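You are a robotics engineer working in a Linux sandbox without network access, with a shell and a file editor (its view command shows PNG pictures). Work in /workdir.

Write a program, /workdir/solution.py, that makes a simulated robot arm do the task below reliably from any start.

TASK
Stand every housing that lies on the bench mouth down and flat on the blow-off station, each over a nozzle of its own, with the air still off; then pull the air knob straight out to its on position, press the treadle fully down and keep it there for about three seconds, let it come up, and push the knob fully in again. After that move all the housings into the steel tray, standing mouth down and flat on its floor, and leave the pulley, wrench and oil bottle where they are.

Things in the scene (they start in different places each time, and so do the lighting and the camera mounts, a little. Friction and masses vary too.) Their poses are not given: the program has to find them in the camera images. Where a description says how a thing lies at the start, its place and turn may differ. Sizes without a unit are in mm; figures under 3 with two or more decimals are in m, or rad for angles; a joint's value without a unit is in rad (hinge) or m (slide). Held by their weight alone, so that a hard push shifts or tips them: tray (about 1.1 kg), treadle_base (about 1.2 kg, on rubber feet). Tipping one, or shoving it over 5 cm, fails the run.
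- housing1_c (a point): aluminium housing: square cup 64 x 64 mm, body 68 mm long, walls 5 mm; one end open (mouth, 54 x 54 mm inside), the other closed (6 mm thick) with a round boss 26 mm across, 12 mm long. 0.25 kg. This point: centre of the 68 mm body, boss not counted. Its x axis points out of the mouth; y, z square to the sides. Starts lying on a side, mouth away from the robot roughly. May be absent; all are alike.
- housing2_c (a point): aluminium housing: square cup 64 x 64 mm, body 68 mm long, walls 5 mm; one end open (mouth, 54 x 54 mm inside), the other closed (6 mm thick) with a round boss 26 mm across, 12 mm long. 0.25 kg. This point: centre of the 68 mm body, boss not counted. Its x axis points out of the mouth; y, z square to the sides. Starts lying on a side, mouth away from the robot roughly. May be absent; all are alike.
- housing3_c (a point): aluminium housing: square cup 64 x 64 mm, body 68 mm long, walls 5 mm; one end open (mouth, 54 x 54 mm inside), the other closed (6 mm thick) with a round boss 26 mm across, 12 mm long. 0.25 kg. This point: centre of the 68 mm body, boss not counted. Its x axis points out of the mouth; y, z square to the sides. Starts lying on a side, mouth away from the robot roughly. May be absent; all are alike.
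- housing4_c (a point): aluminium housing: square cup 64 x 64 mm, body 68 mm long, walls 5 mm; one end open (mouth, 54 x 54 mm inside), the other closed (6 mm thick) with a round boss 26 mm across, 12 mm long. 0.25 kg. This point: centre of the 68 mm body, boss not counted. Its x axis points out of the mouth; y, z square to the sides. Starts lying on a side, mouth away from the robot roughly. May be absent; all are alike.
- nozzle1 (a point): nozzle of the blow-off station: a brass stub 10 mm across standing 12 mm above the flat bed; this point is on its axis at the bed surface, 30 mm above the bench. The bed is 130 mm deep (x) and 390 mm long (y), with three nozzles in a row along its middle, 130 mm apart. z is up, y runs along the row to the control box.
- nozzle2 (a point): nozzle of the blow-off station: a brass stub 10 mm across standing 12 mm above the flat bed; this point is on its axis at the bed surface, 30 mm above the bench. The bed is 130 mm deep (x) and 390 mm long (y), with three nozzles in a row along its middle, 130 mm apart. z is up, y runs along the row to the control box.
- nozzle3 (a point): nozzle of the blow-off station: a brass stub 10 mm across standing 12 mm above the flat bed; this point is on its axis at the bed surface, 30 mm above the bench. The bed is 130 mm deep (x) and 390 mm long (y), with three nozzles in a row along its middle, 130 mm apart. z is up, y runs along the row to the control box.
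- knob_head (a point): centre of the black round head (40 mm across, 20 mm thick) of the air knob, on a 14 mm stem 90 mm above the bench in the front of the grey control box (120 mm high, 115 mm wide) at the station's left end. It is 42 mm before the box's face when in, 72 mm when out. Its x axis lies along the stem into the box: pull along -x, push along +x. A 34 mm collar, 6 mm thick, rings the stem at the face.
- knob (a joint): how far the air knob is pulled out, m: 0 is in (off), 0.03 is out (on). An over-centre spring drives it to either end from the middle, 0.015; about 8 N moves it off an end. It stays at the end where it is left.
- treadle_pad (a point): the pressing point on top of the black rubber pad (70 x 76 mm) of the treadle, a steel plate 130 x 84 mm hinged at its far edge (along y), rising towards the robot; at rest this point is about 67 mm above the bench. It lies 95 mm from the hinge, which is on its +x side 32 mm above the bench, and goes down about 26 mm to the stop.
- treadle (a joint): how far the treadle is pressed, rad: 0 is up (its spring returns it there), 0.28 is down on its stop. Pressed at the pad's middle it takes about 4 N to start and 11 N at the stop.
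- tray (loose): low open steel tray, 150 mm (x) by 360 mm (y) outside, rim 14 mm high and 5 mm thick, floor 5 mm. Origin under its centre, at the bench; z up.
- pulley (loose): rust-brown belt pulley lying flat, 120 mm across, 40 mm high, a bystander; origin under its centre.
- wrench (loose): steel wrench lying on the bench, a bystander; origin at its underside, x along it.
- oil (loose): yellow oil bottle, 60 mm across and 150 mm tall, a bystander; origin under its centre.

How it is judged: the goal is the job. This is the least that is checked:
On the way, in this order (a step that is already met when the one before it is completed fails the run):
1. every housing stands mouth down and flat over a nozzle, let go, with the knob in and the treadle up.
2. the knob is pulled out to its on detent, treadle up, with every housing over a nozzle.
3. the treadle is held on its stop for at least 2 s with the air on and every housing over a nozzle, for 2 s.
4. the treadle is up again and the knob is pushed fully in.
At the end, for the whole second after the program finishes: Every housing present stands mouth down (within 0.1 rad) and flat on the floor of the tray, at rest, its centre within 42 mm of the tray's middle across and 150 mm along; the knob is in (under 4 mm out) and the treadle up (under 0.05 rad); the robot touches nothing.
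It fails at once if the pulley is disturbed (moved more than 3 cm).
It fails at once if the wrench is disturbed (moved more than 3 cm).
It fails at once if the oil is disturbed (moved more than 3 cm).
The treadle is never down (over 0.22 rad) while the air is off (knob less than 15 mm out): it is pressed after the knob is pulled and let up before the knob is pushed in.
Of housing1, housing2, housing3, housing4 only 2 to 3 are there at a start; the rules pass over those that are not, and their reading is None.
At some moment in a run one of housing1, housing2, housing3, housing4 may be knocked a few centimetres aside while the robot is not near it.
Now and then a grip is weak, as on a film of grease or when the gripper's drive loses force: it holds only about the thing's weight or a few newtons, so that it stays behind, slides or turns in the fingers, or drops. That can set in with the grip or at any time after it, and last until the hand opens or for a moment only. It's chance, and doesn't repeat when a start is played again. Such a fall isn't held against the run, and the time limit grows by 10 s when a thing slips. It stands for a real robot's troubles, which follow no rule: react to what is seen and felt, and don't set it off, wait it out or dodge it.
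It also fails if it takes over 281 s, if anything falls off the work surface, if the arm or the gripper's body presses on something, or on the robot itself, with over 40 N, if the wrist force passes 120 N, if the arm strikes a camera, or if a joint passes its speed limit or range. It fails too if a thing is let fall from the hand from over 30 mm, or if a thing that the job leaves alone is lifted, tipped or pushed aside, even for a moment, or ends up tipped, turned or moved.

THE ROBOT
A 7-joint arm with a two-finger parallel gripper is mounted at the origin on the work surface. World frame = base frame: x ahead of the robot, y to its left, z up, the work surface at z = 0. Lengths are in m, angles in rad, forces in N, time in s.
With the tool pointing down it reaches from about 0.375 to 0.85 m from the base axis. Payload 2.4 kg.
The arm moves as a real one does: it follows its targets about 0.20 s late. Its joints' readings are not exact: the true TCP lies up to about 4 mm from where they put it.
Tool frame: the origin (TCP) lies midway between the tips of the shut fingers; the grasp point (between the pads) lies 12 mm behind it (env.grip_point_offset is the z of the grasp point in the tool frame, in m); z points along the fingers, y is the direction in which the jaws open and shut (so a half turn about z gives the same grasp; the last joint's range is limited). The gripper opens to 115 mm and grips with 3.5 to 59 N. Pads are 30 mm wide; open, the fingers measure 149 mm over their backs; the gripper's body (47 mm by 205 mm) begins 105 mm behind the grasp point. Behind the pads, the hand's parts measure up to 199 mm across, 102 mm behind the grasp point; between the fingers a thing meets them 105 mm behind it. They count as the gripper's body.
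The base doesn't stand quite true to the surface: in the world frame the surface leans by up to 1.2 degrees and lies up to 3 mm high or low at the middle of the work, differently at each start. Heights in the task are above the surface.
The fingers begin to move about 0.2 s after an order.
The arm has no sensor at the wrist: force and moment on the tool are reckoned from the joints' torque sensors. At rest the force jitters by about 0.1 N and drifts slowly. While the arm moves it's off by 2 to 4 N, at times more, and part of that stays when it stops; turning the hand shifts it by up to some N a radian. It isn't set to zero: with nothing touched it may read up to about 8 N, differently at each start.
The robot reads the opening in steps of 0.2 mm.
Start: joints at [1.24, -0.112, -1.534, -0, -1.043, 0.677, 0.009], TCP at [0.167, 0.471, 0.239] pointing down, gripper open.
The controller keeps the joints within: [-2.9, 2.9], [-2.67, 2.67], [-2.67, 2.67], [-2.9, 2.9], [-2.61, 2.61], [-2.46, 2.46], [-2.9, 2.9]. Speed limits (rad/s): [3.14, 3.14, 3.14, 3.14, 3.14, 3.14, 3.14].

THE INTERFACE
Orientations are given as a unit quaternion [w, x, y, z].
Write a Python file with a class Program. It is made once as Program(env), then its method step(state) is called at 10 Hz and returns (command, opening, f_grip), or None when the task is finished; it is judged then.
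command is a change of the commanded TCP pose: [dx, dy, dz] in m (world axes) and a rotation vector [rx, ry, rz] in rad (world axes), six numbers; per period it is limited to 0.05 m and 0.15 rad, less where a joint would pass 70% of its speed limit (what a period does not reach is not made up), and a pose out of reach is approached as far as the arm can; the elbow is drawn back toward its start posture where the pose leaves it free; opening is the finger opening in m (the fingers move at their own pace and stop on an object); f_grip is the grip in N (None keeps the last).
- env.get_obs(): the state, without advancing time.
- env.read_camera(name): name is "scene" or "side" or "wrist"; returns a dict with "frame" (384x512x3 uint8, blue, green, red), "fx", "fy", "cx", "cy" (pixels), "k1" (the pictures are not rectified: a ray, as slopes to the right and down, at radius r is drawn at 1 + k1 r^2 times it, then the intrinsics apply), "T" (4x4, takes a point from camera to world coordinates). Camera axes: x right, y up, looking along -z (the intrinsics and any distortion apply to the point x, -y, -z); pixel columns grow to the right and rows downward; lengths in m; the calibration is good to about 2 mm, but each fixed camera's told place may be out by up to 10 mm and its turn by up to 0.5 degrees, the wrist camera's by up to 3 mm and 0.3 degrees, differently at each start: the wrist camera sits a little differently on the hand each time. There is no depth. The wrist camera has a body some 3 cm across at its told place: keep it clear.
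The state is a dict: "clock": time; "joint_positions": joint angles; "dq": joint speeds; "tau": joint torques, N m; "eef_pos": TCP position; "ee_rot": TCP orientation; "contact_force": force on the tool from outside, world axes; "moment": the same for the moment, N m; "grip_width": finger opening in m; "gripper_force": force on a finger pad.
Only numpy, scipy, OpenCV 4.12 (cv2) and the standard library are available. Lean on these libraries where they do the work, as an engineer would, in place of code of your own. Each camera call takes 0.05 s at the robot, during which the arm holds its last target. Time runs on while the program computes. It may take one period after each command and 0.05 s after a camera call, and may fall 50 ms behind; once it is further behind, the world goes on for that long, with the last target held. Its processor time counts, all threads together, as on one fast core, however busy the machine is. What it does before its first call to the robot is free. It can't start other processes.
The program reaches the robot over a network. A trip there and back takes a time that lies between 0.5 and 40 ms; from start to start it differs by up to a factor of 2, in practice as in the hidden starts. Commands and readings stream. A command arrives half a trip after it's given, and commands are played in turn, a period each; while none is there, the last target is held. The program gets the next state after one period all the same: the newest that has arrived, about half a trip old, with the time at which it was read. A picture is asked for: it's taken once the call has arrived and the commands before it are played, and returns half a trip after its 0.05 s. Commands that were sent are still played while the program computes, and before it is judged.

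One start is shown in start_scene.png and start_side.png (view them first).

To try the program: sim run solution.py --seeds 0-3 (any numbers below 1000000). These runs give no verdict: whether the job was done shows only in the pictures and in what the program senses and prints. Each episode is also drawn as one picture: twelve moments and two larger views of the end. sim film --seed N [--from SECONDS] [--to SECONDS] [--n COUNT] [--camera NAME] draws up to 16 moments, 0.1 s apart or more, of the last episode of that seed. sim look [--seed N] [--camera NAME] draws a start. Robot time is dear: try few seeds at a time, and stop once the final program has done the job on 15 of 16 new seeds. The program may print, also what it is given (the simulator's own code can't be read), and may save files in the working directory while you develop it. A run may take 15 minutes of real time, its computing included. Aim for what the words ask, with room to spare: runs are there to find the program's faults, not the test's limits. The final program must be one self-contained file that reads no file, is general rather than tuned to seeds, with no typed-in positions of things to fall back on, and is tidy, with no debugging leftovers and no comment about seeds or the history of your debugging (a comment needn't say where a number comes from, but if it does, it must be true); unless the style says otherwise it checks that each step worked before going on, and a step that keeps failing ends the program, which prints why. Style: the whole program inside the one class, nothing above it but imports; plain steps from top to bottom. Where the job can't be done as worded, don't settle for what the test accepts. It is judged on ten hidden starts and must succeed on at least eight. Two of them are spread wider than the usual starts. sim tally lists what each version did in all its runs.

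View /workdir/start_scene.png

View /workdir/start_side.png

```bash
cd /workdir; ls -la; sim --help; sim run --help; sim look --help; sim film --help; nproc; python3 -V
```

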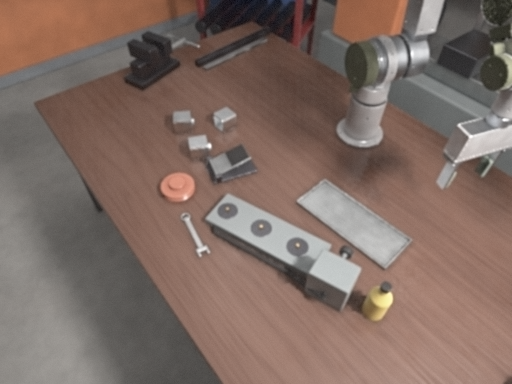

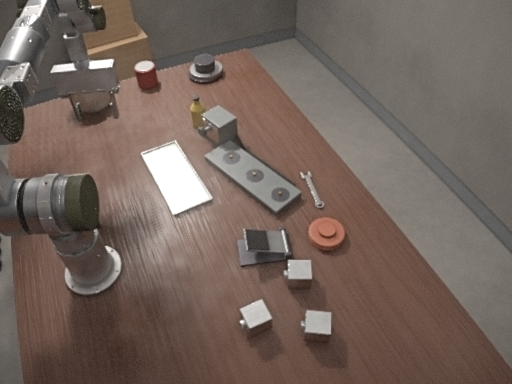

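```text
total 520
drwxr-xr-x  3 agent agent   4096 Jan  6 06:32 .
drwxr-xr-x 23 root  root    4096 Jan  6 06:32 ..
drwxr-xr-x  2 agent agent   4096 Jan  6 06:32 pics
-rw-r--r--  1 agent agent 249173 Jan  1  1970 start_scene.png
-rw-r--r--  1 agent agent 270157 Jan  1  1970 start_side.png
usage: sim [-h] {run,look,film,tally} ...

positional arguments:
  {run,look,film,tally}

options:
  -h, --help            show this help message and exit
usage: sim run [-h] [--seeds SEEDS] [--film] program

positional arguments:
  program

options:
  -h, --help     show this help message and exit
  --seeds SEEDS
  --film
usage: sim look [-h] [--seed SEED] [--camera CAMERA]

options:
  -h, --help       show this help message and exit
  --seed SEED
  --camera CAMERA
usage: sim film [-h] [--seed SEED] [--from START] [--to STOP] [--n N]
                [--camera CAMERA]

options:
  -h, --help       show this help message and exit
  --seed SEED
  --from START
  --to STOP
  --n N
  --camera CAMERA
4
Python 3.13.15
```

```bash
cd /workdir; mkdir -p data; cat > probe.py <<'E'
import numpy as np, cv2, pickle, time, glob
class Program:
    def __init__(s, env):
        s.env=env
        print([a for a in dir(env) if not a.startswith('_')], env.grip_point_offset)
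    def step(s, st):
        d={n:s.env.read_camera(n) for n in ('scene','side','wrist')}
        d['st']=st
        k=len(glob.glob('/workdir/data/start*.pkl'))
        pickle.dump(d,open('/workdir/data/start%02d.pkl'%k,'wb'))
        np.set_printoptions(precision=4,suppress=True)
        if k<2:
            print(st)
            for n in ('scene','side','wrist'): print(n,{a:b for a,b in d[n].items() if a!='frame'})
        return None
E
time sim run probe.py --seeds 0-1; ls data pics; sim look --seed 2; sim look --seed 2 --camera wrist
```

```text
seed 0: ran (1.54 s)
  peaks (forces smoothed over 0.04 s; joint_speed as a share of its limit): {'wrist_N': 1.1, 'joint_speed': 0.01}
  printed:
    ['IKError', 'get_obs', 'grip_point_offset', 'read_camera'] -0.0115
    {'clock': 0.0, 'joint_positions': array([ 1.2398, -0.1066, -1.5443,  0.0003, -1.0453,  0.6767,  0.0088]), 'dq': array([-0.0047,  0.0193, -0.0282,  0.003 , -0.0088,  0.0092,  0.0004]), 'tau': array([  0.4531, -34.8844,  39.282 ,  -3.8569,   2.0875,   0.6705,
             0.1088]), 'eef_pos': array([0.1646, 0.4659, 0.23  ]), 'ee_rot': array([-0.0074, -0.5774,  0.8164, -0.0052]), 'contact_force': array([ 1.6216,  1.0324, -1.5964]), 'moment': array([ 0.2227, -0.2183,  0.0849]), 'gripper_force': 0.0, 'grip_width': 0.11524100000000001}
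    scene {'fx': 383.1389166676072, 'fy': 383.1389166676072, 'cx': 252.3710398004511, 'cy': 193.90329949669876, 'k1': -0.025687695118273814, 'T': array([[-0.7785, -0.4821,  0.4017,  1.0847],
           [ 0.6273, -0.6165,  0.4759,  0.6512],
           [ 0.0182,  0.6225,  0.7824,  1.0735],
           [ 0.    ,  0.    ,  0.    ,  1.    ]])}
    side {'fx': 422.7326303922791, 'fy': 422.7326303922791, 'cx': 256.0526433280233, 'cy': 184.99887703482352, 'k1': -0.13855650857008306, 'T': array([[ 0.9273,  0.2735, -0.2556,  0.2297],
           [-0.3743,  0.6721, -0.6389, -0.8696],
           [-0.003 ,  0.6881,  0.7256,  1.1018],
           [ 0.    ,  0.    ,  0.    ,  1.    ]])}
    wrist {'fx': 304.7939626900865, 'fy': 304.7939626900865, 'cx': 250.9134887097156, 'cy': 195.3290593575432, 'k1': -0.03696858957577123, 'T': array([[ 0.9433,  0.3184,  0.0943,  0.2081],
           [-0.3321,  0.9036,  0.2706,  0.5437],
           [ 0.0009, -0.2865,  0.9581,  0.4213],
           [ 0.    ,  0.    ,  0.    ,  1.    ]])}
seed 1: ran (1.54 s)
  peaks (forces smoothed over 0.04 s; joint_speed as a share of its limit): {'wrist_N': 1.02, 'joint_speed': 0.01}
  printed:
    ['IKError', 'get_obs', 'grip_point_offset', 'read_camera'] -0.0115
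    {'clock': 0.0, 'joint_positions': array([ 1.24  , -0.1067, -1.5443, -0.    , -1.0455,  0.6768,  0.0088]), 'dq': array([-0.0064,  0.0199, -0.0238,  0.0038, -0.0096,  0.0056,  0.0009]), 'tau': array([ -0.4844, -33.1547,  39.8368,  -3.905 ,   3.4672,  -0.2987,
             0.1124]), 'eef_pos': array([0.1646, 0.4657, 0.23  ]), 'ee_rot': array([-0.0074, -0.5774,  0.8164, -0.0053]), 'contact_force': array([-0.4221, -2.4703, -0.4517]), 'moment': array([-0.0237, -0.0205,  0.0934]), 'gripper_force': 0.0, 'grip_width': 0.11524100000000001}
    scene {'fx': 383.1389166676072, 'fy': 383.1389166676072, 'cx': 252.3710398004511, 'cy': 193.90329949669876, 'k1': -0.025687695118273814, 'T': array([[-0.7632, -0.488 ,  0.4236,  1.1061],
           [ 0.646 , -0.594 ,  0.4795,  0.6418],
           [ 0.0176,  0.6396,  0.7685,  1.0142],
           [ 0.    ,  0.    ,  0.    ,  1.    ]])}
    side {'fx': 422.7326303922791, 'fy': 422.7326303922791, 'cx': 256.0526433280233, 'cy': 184.99887703482352, 'k1': -0.13855650857008306, 'T': array([[ 0.9158,  0.3197, -0.243 ,  0.2474],
           [-0.4001,  0.674 , -0.621 , -0.8418],
           [-0.0347,  0.6659,  0.7452,  1.1316],
           [ 0.    ,  0.    ,  0.    ,  1.    ]])}
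    wrist {'fx': 304.7939626900865, 'fy': 304.7939626900865, 'cx': 250.9134887097156, 'cy': 195.3290593575432, 'k1': -0.03696858957577123, 'T': array([[ 0.9433,  0.3183,  0.0944,  0.208 ],
           [-0.332 ,  0.9036,  0.2707,  0.5437],
           [ 0.0009, -0.2866,  0.958 ,  0.4214],
           [ 0.    ,  0.    ,  0.    ,  1.    ]])}
2 run
data:
start00.pkl
start01.pkl

pics:
picture: /workdir/pics/look_1.png
picture: /workdir/pics/look_2.png

real	0m6.281s
user	0m0.019s
sys	0m0.018s
```

```bash
cd /workdir; sim run probe.py --seeds 2-15 | grep -c ran; cat > mont.py <<'E'
import pickle,cv2,numpy as np,sys,glob
fs=sorted(glob.glob('data/start*.pkl'))
for cam in ('scene','side'):
  for p in range(2):
    ims=[pickle.load(open(f,'rb'))[cam]['frame'] for f in fs[p*8:p*8+8]]
    ims+= [pickle.load(open(fs[p],'rb'))['wrist']['frame']]
    cv2.imwrite(f'm_{cam}{p}.png',np.vstack([np.hstack(ims[i*3:i*3+3]) for i in range(3)]))
E
python3 mont.py; ls pics
```

View /workdir/m_scene0.png

View /workdir/m_side0.png

View /workdir/m_side1.png

View /workdir/m_scene1.png

```text
14
look_1.png
look_2.png
```

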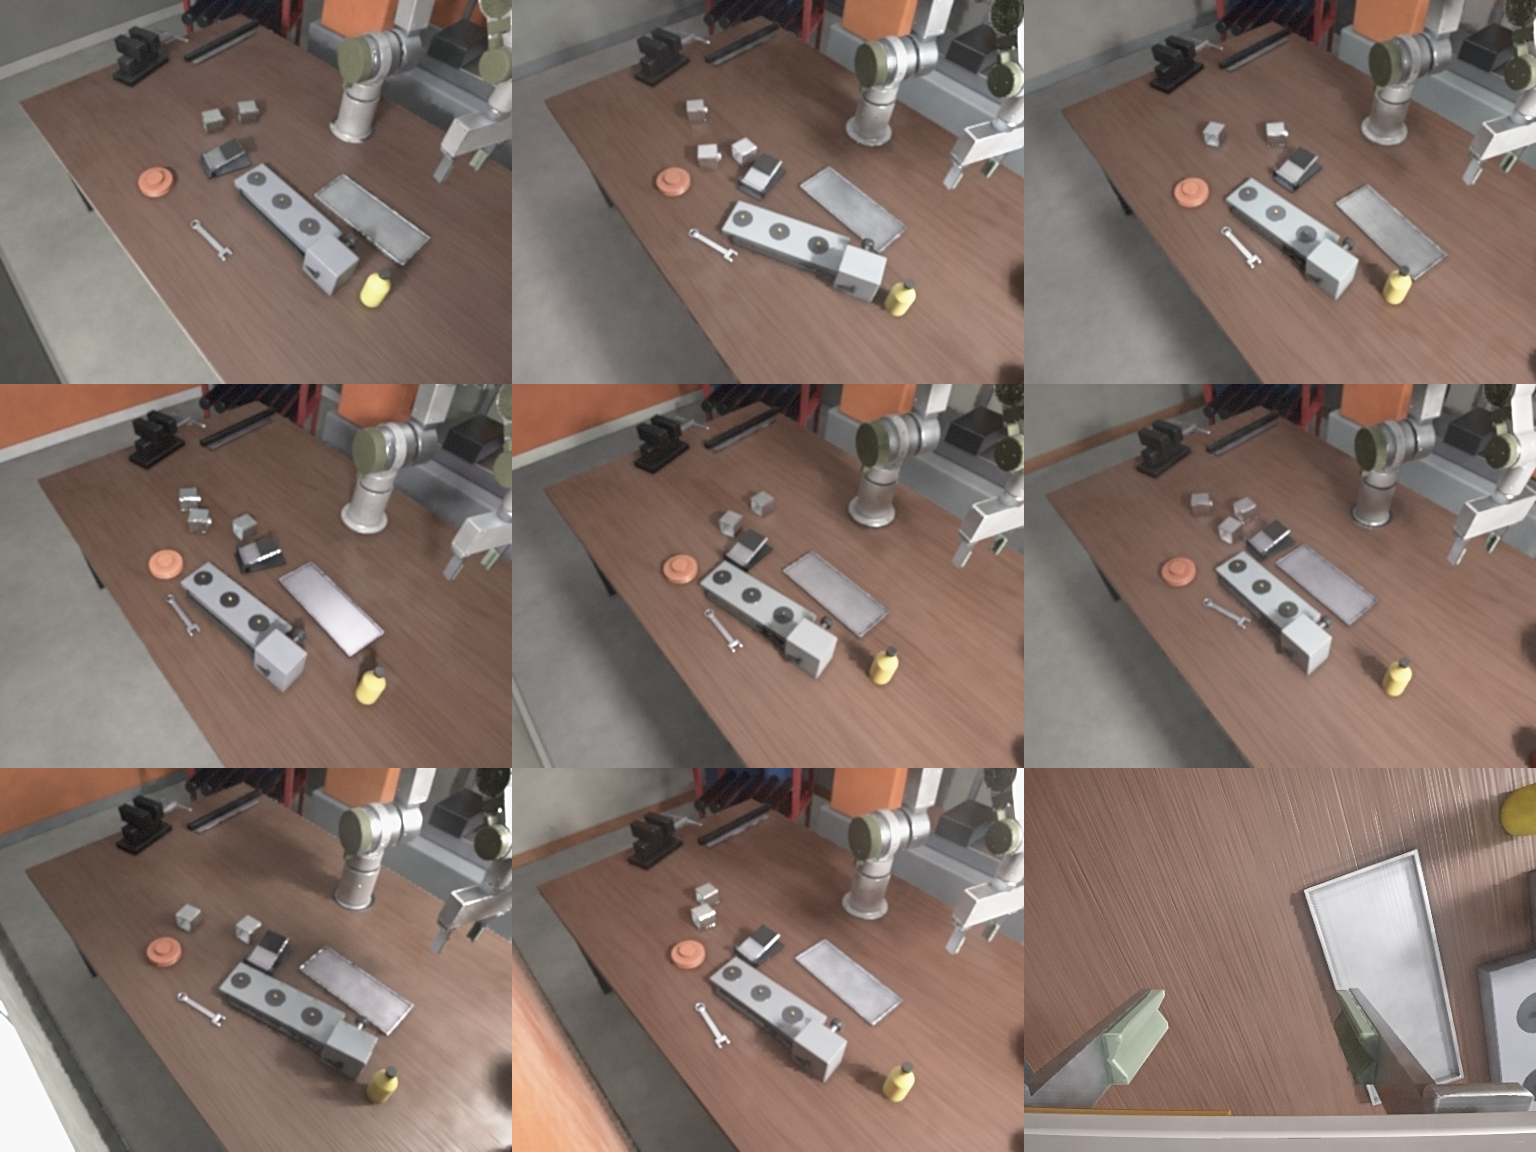

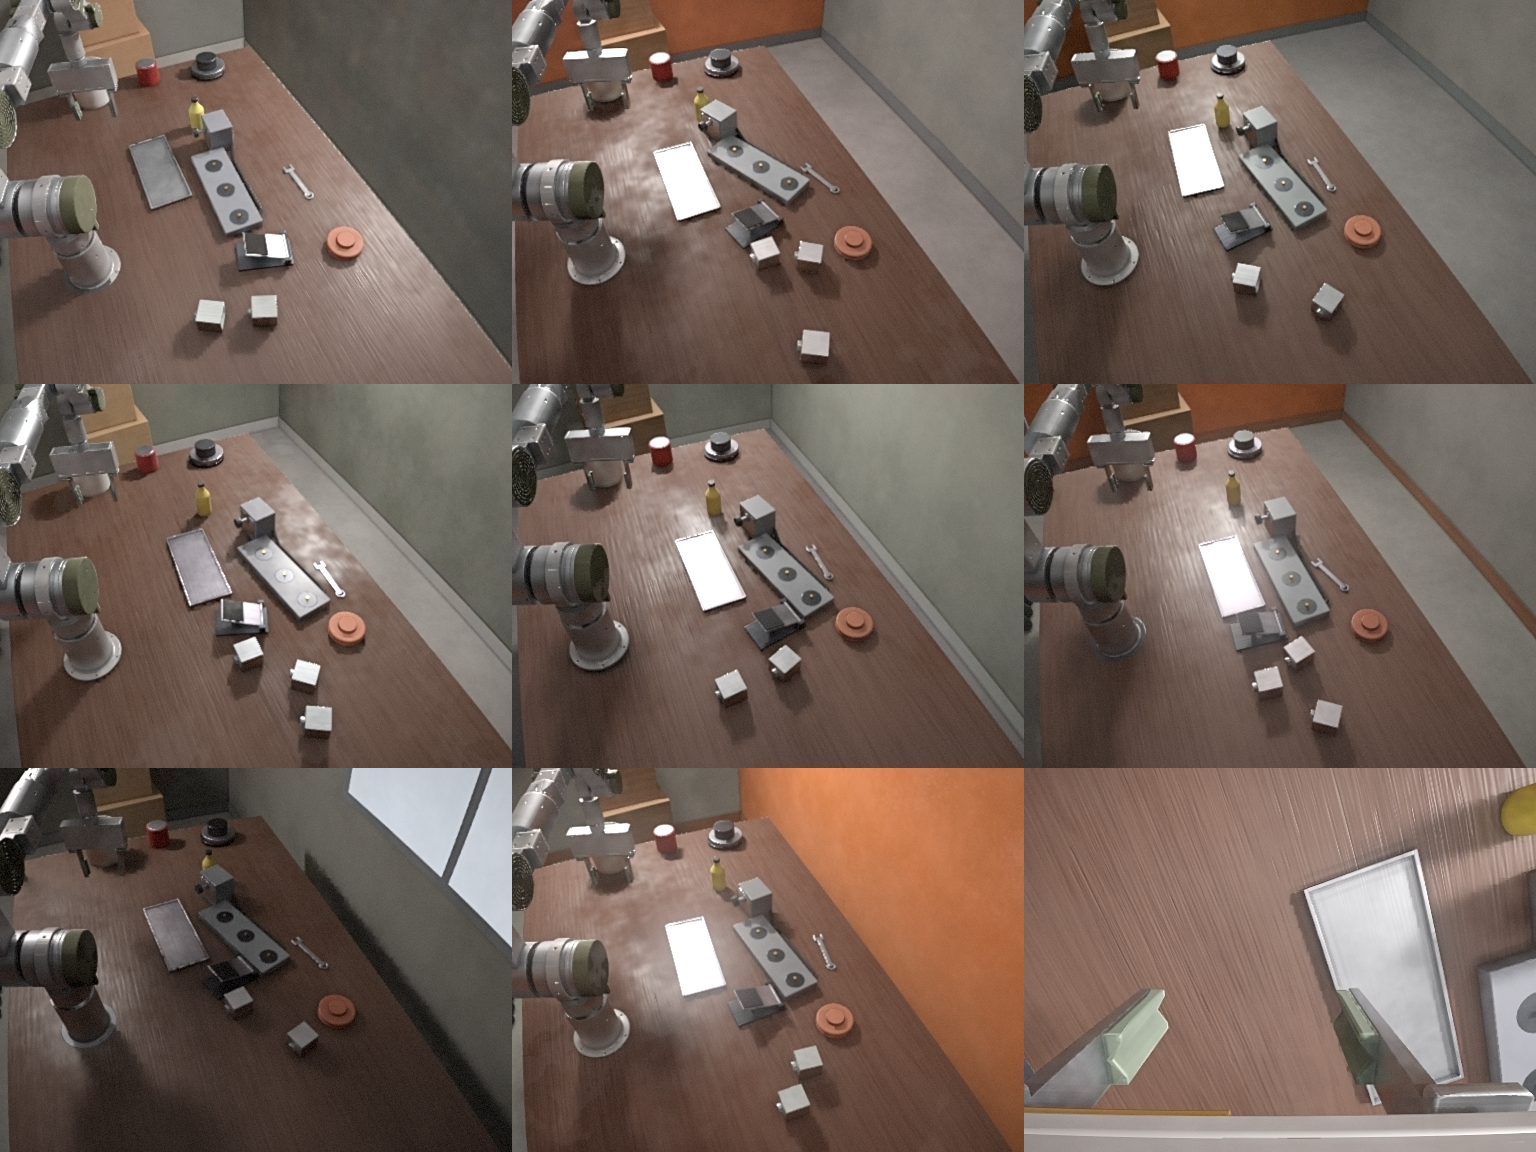

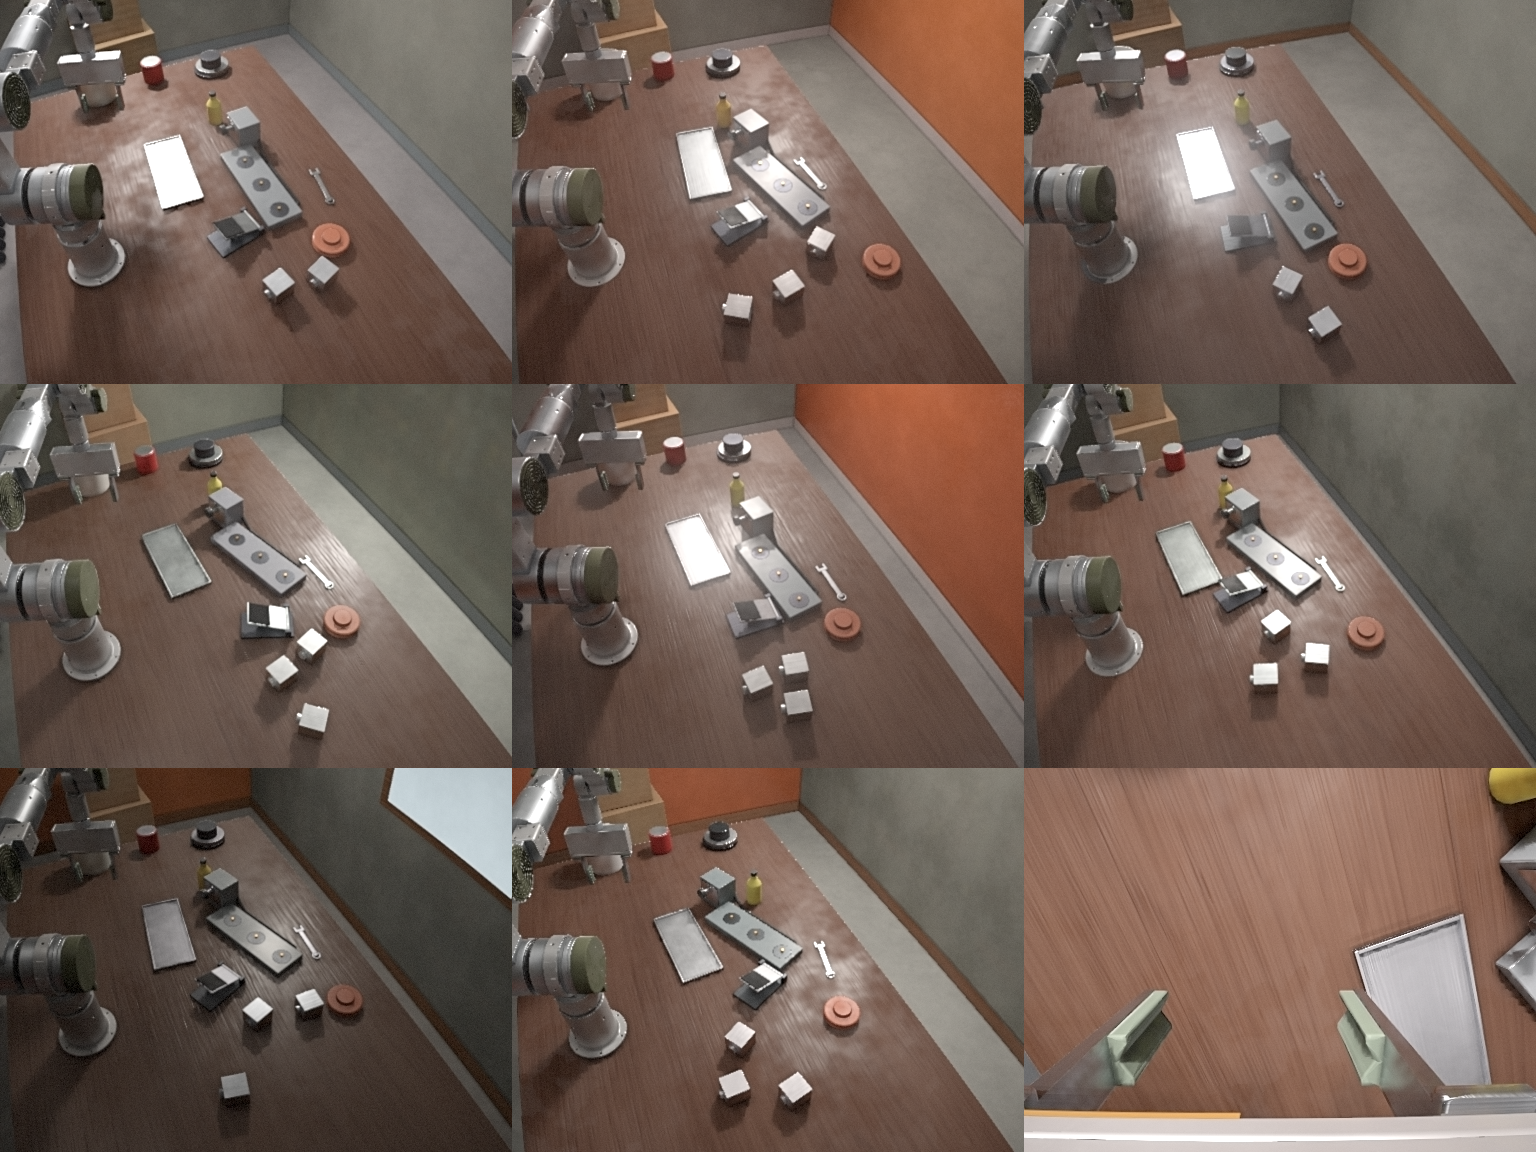

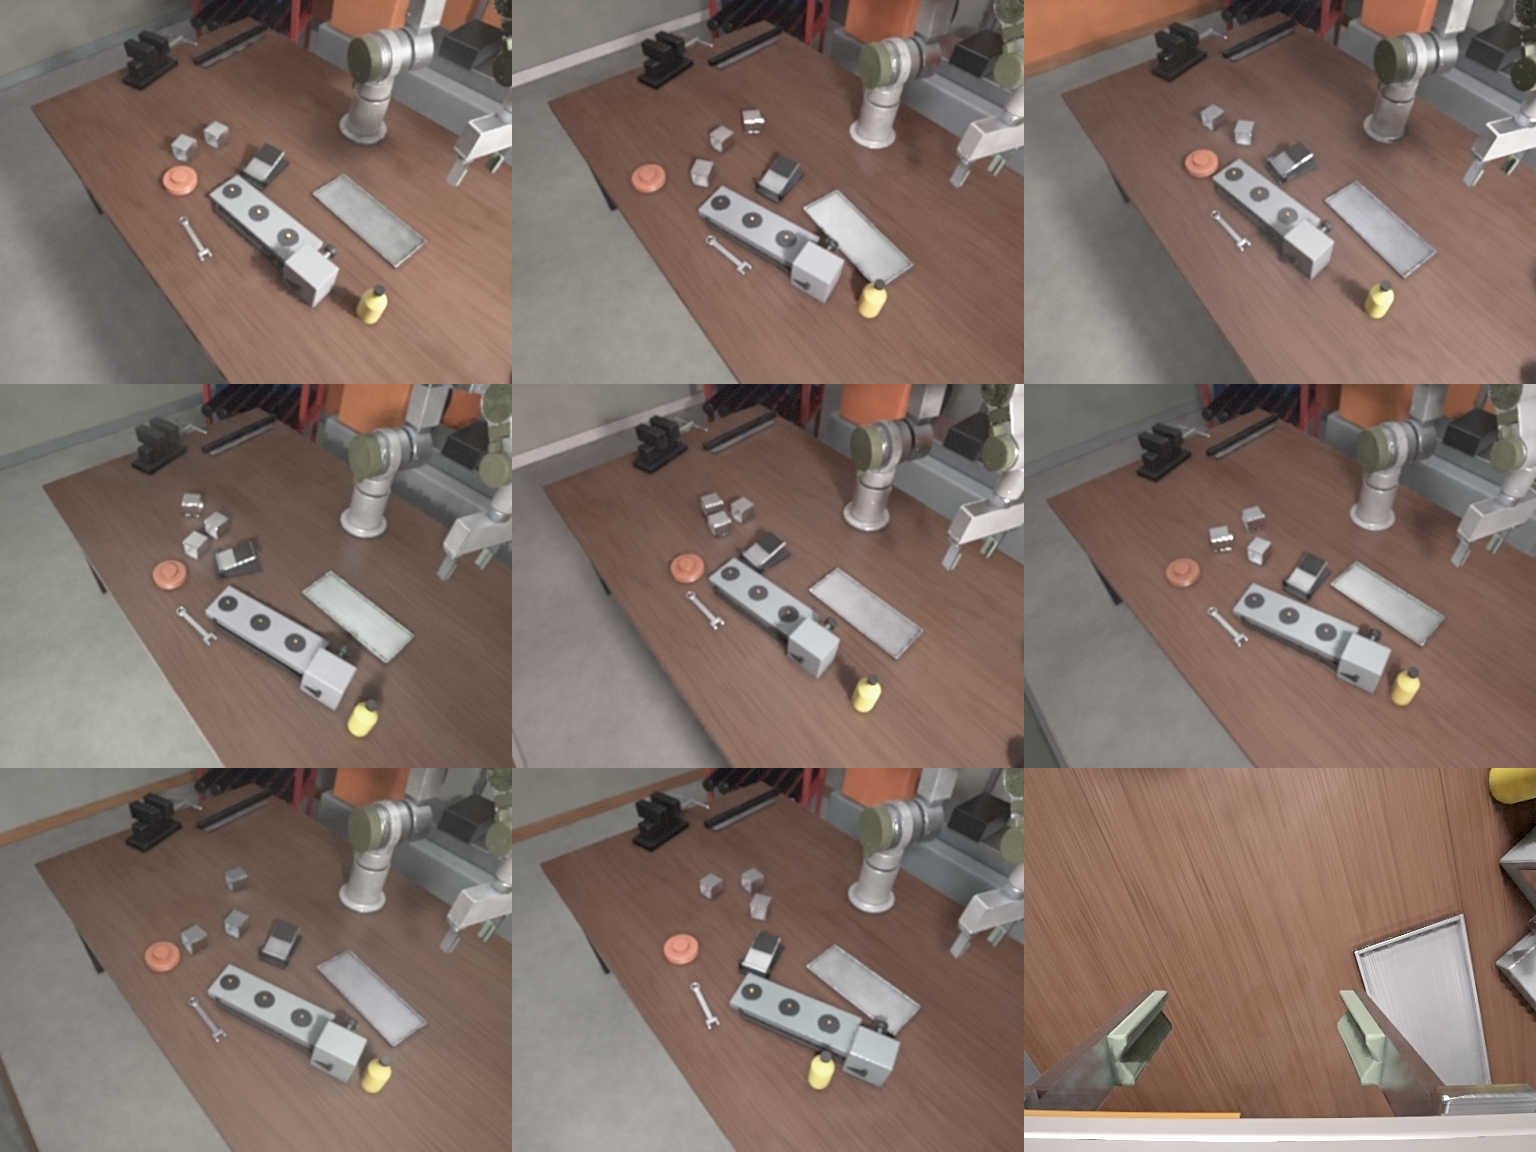

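```bash
cd /workdir; cat > lib.py <<'E'
import numpy as np, cv2, pickle, glob
from scipy.spatial.transform import Rotation as Rot
np.set_printoptions(precision=4,suppress=True,linewidth=170)
def proj(c,P):
    q=(P-c['T'][:3,3])@c['T'][:3,:3]
    u=q[...,0]/-q[...,2]; v=q[...,1]/q[...,2]
    k=1+c['k1']*(u*u+v*v)
    return np.stack([c['cx']+c['fx']*u*k,c['cy']+c['fy']*v*k],-1)
def ortho(c,z,x0=0.15,x1=0.95,y0=-0.7,y1=0.65,s=0.002):
    X,Y=np.meshgrid(np.arange(x1,x0,-s),np.arange(y1,y0,-s),indexing='ij')
    p=proj(c,np.stack([X,Y,X*0+z],-1)).astype(np.float32)
    return cv2.remap(c['frame'],p[...,0],p[...,1],cv2.INTER_CUBIC)
def tile(ims,n):
    ims=list(ims)
    while len(ims)%n: ims.append(ims[0]*0)
    return np.vstack([np.hstack(ims[i:i+n]) for i in range(0,len(ims),n)])
E
cat > o.py <<'E'
from lib import *
ims=[]
for k in (1,3,12):
  d=pickle.load(open('data/start%02d.pkl'%k,'rb'))
  for c in ('scene','side'):
    im=ortho(d[c],0.03)
    for x in np.arange(.2,.95,.1):
      for y in np.arange(-.6,.65,.1): cv2.circle(im,(int((.65-y)/.002),int((.95-x)/.002)),1 if abs(y)>.01 else 3,(0,255,0),-1)
    ims.append(im)
cv2.imwrite('o.png',tile(ims,2))
E
python3 o.py
cat > probe2.py <<'E'
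import numpy as np, cv2, pickle, time, glob
from scipy.spatial.transform import Rotation as Rot
class Program:
    def __init__(s, env):
        s.env=env; s.g=s.run(); s.log=[]; s.pics=[]; s.open=0.115
    def step(s, st):
        s.st=st
        c=next(s.g,None)
        if c is None:
            k=len(glob.glob('/workdir/data/surv*.pkl'))
            pickle.dump((s.log,s.pics),open('/workdir/data/surv%02d.pkl'%k,'wb'))
            return None
        s.log.append((st,c,s.p.copy(),s.R.as_quat()))
        return c,s.open,20
    def ori(s,yaw,tilt=0,roll=0):
        return Rot.from_euler('ZYZ',[yaw,np.pi-tilt,roll])
    def go(s,p,R,wait=8):
        p=np.array(p);p0=s.p.copy();R0=s.R;w=(R*R0.inv()).as_rotvec()
        n=int(max(np.linalg.norm(p-p0)/0.02,np.linalg.norm(w)/0.07,4))
        for i in range(1,n+1):
            u=i/n;u=u*u*(3-2*u)
            q=p0+u*(p-p0);Q=Rot.from_rotvec(u*w)*R0
            c=np.r_[q-s.p,(Q*s.R.inv()).as_rotvec()];s.p=q;s.R=Q
            yield c
        for i in range(wait): yield np.zeros(6)
    def pic(s,all=False):
        d={n:s.env.read_camera(n) for n in (('scene','side','wrist') if all else ('wrist',))};d['st']=s.env.get_obs();s.pics.append(d)
    def run(s):
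        s.p=s.st['eef_pos'].copy();s.R=Rot.from_quat(s.st['ee_rot'],scalar_first=True)
        for i in range(15): yield np.zeros(6)
        s.p=s.st['eef_pos'].copy();s.R=Rot.from_quat(s.st['ee_rot'],scalar_first=True)
        s.pic(True)
        for p,y in (([.38,.3,.28],.5),([.55,.3,.22],0),([.58,.05,.22],0),([.45,-.15,.2],0),([.5,-.35,.2],-.3)):
            yield from s.go(p,s.ori(y)); s.pic()
        s.open=0.064
        yield from s.go([.45,-.35,.18],s.ori(-.2,.78)); s.pic(True)
        yield from s.go([.55,-.1,.25],s.ori(-.0,.78,1.3)); s.pic(True)
        s.open=0.0
        yield from s.go([.62,.05,.25],s.ori(.5,.78,2.6)); s.pic(True)
        yield from s.go([.62,.05,.25],s.ori(-.5,.6,1.)); s.pic(True)
        yield from s.go([.6,.2,.25],s.ori(0,0,0)); s.pic(True)
E
sim run probe2.py --seeds 1
```

View /workdir/o.png

```text
seed 1: ran (25.87 s)
  peaks (forces smoothed over 0.04 s; joint_speed as a share of its limit): {'wrist_N': 1.6, 'joint_speed': 0.59}
seed 1 drawn, picture: /workdir/pics/film_17_1.png
1 run
```

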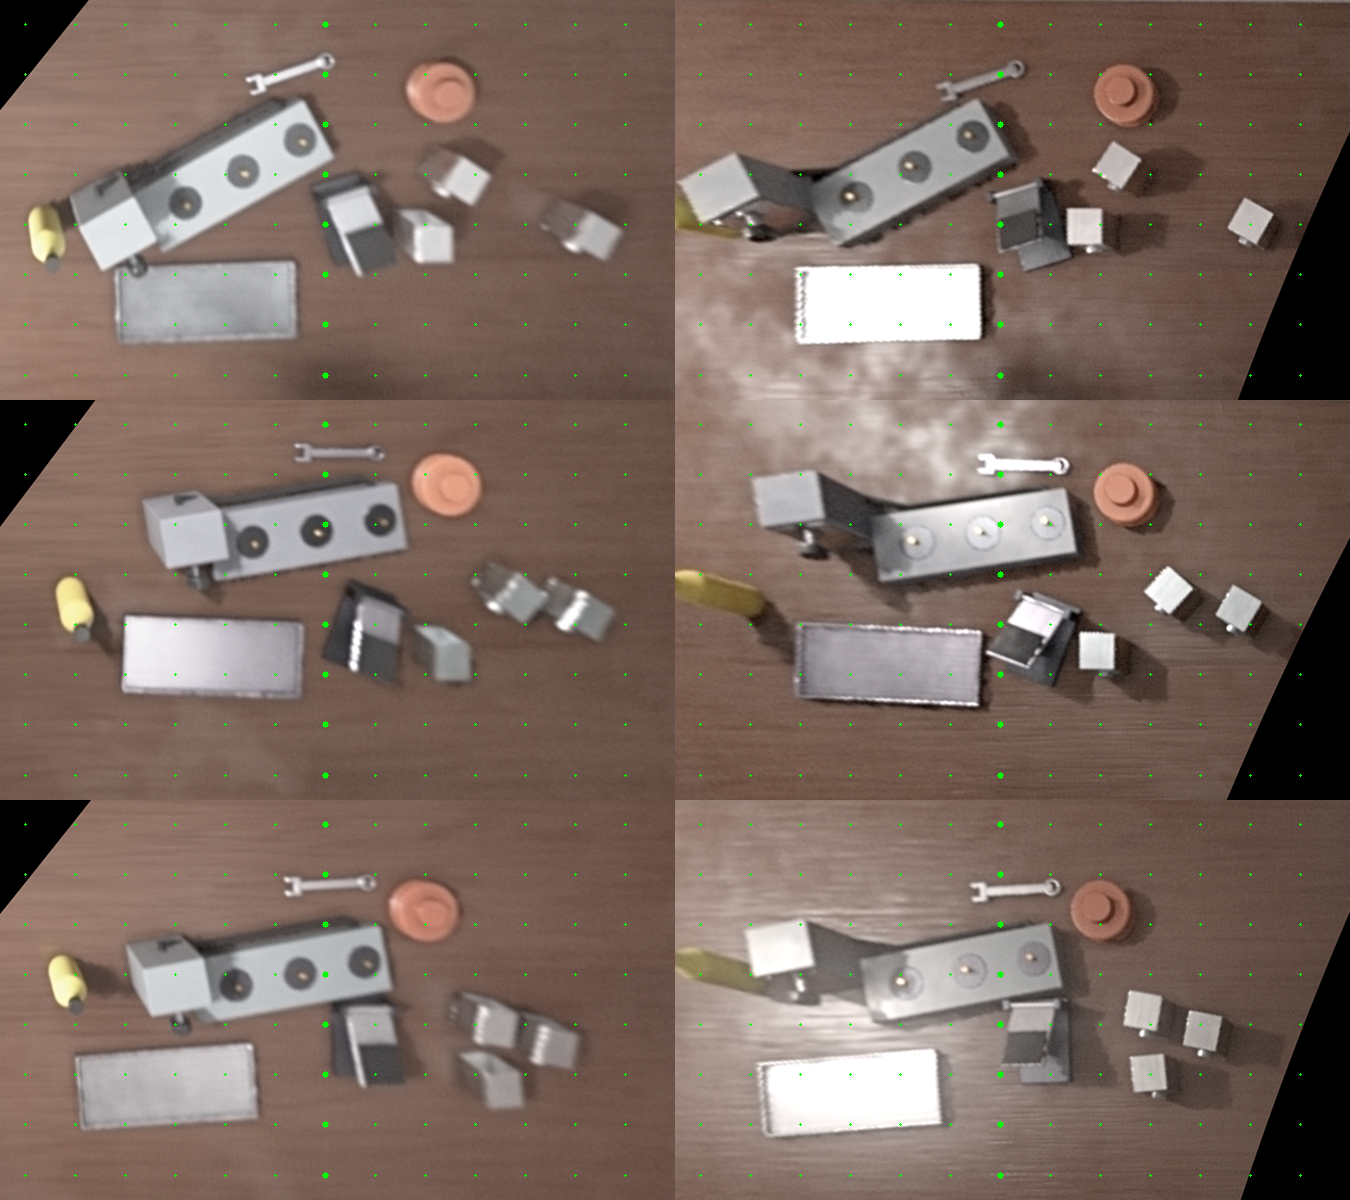

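```bash
cd /workdir; cat > a.py <<'E'
from lib import *
log,pics=pickle.load(open('data/surv00.pkl','rb'))
cv2.imwrite('o.png',tile([cv2.resize(p['wrist']['frame'],None,fx=1.5,fy=1.5,interpolation=cv2.INTER_CUBIC) for p in pics[1:7]],2))
cv2.imwrite('o2.png',tile([p[c]['frame'] for p in pics[6:] for c in ('scene','side','wrist')],3))
for i,(st,c,p,q) in enumerate(log):
  if i<40 or i%5==0: print(i,round(st['clock'],2),st['eef_pos'],(st['eef_pos']-p)*1000,(Rot.from_quat(st['ee_rot'],scalar_first=True)*Rot.from_quat(q).inv()).magnitude().round(3),st['joint_positions'].round(2),st['contact_force'].round(1),round(st['grip_width'],4))
for p in pics:
  st=p['st'];T=np.eye(4);T[:3,:3]=Rot.from_quat(st['ee_rot'],scalar_first=True).as_matrix();T[:3,3]=st['eef_pos']
  X=np.linalg.inv(T)@p['wrist']['T'];print(X[:3].ravel())
E
python3 a.py
```

View /workdir/o.png

View /workdir/o2.png

```text
Traceback (most recent call last):
  File "/workdir/a.py", line 6, in <module>
    if i<40 or i%5==0: print(i,round(st['clock'],2),st['eef_pos'],(st['eef_pos']-p)*1000,(Rot.from_quat(st['ee_rot'],scalar_first=True)*Rot.from_quat(q).inv()).magnitude().round(3),st['joint_positions'].round(2),st['contact_force'].round(1),round(st['grip_width'],4))
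                                                                                         ^^^^^^^^^^^^^^^^^^^^^^^^^^^^^^^^^^^^^^^^^^^^^^^^^^^^^^^^^^^^^^^^^^^^^^^^^^^^^^^^^^^^^^^^
AttributeError: 'float' object has no attribute 'round'
```

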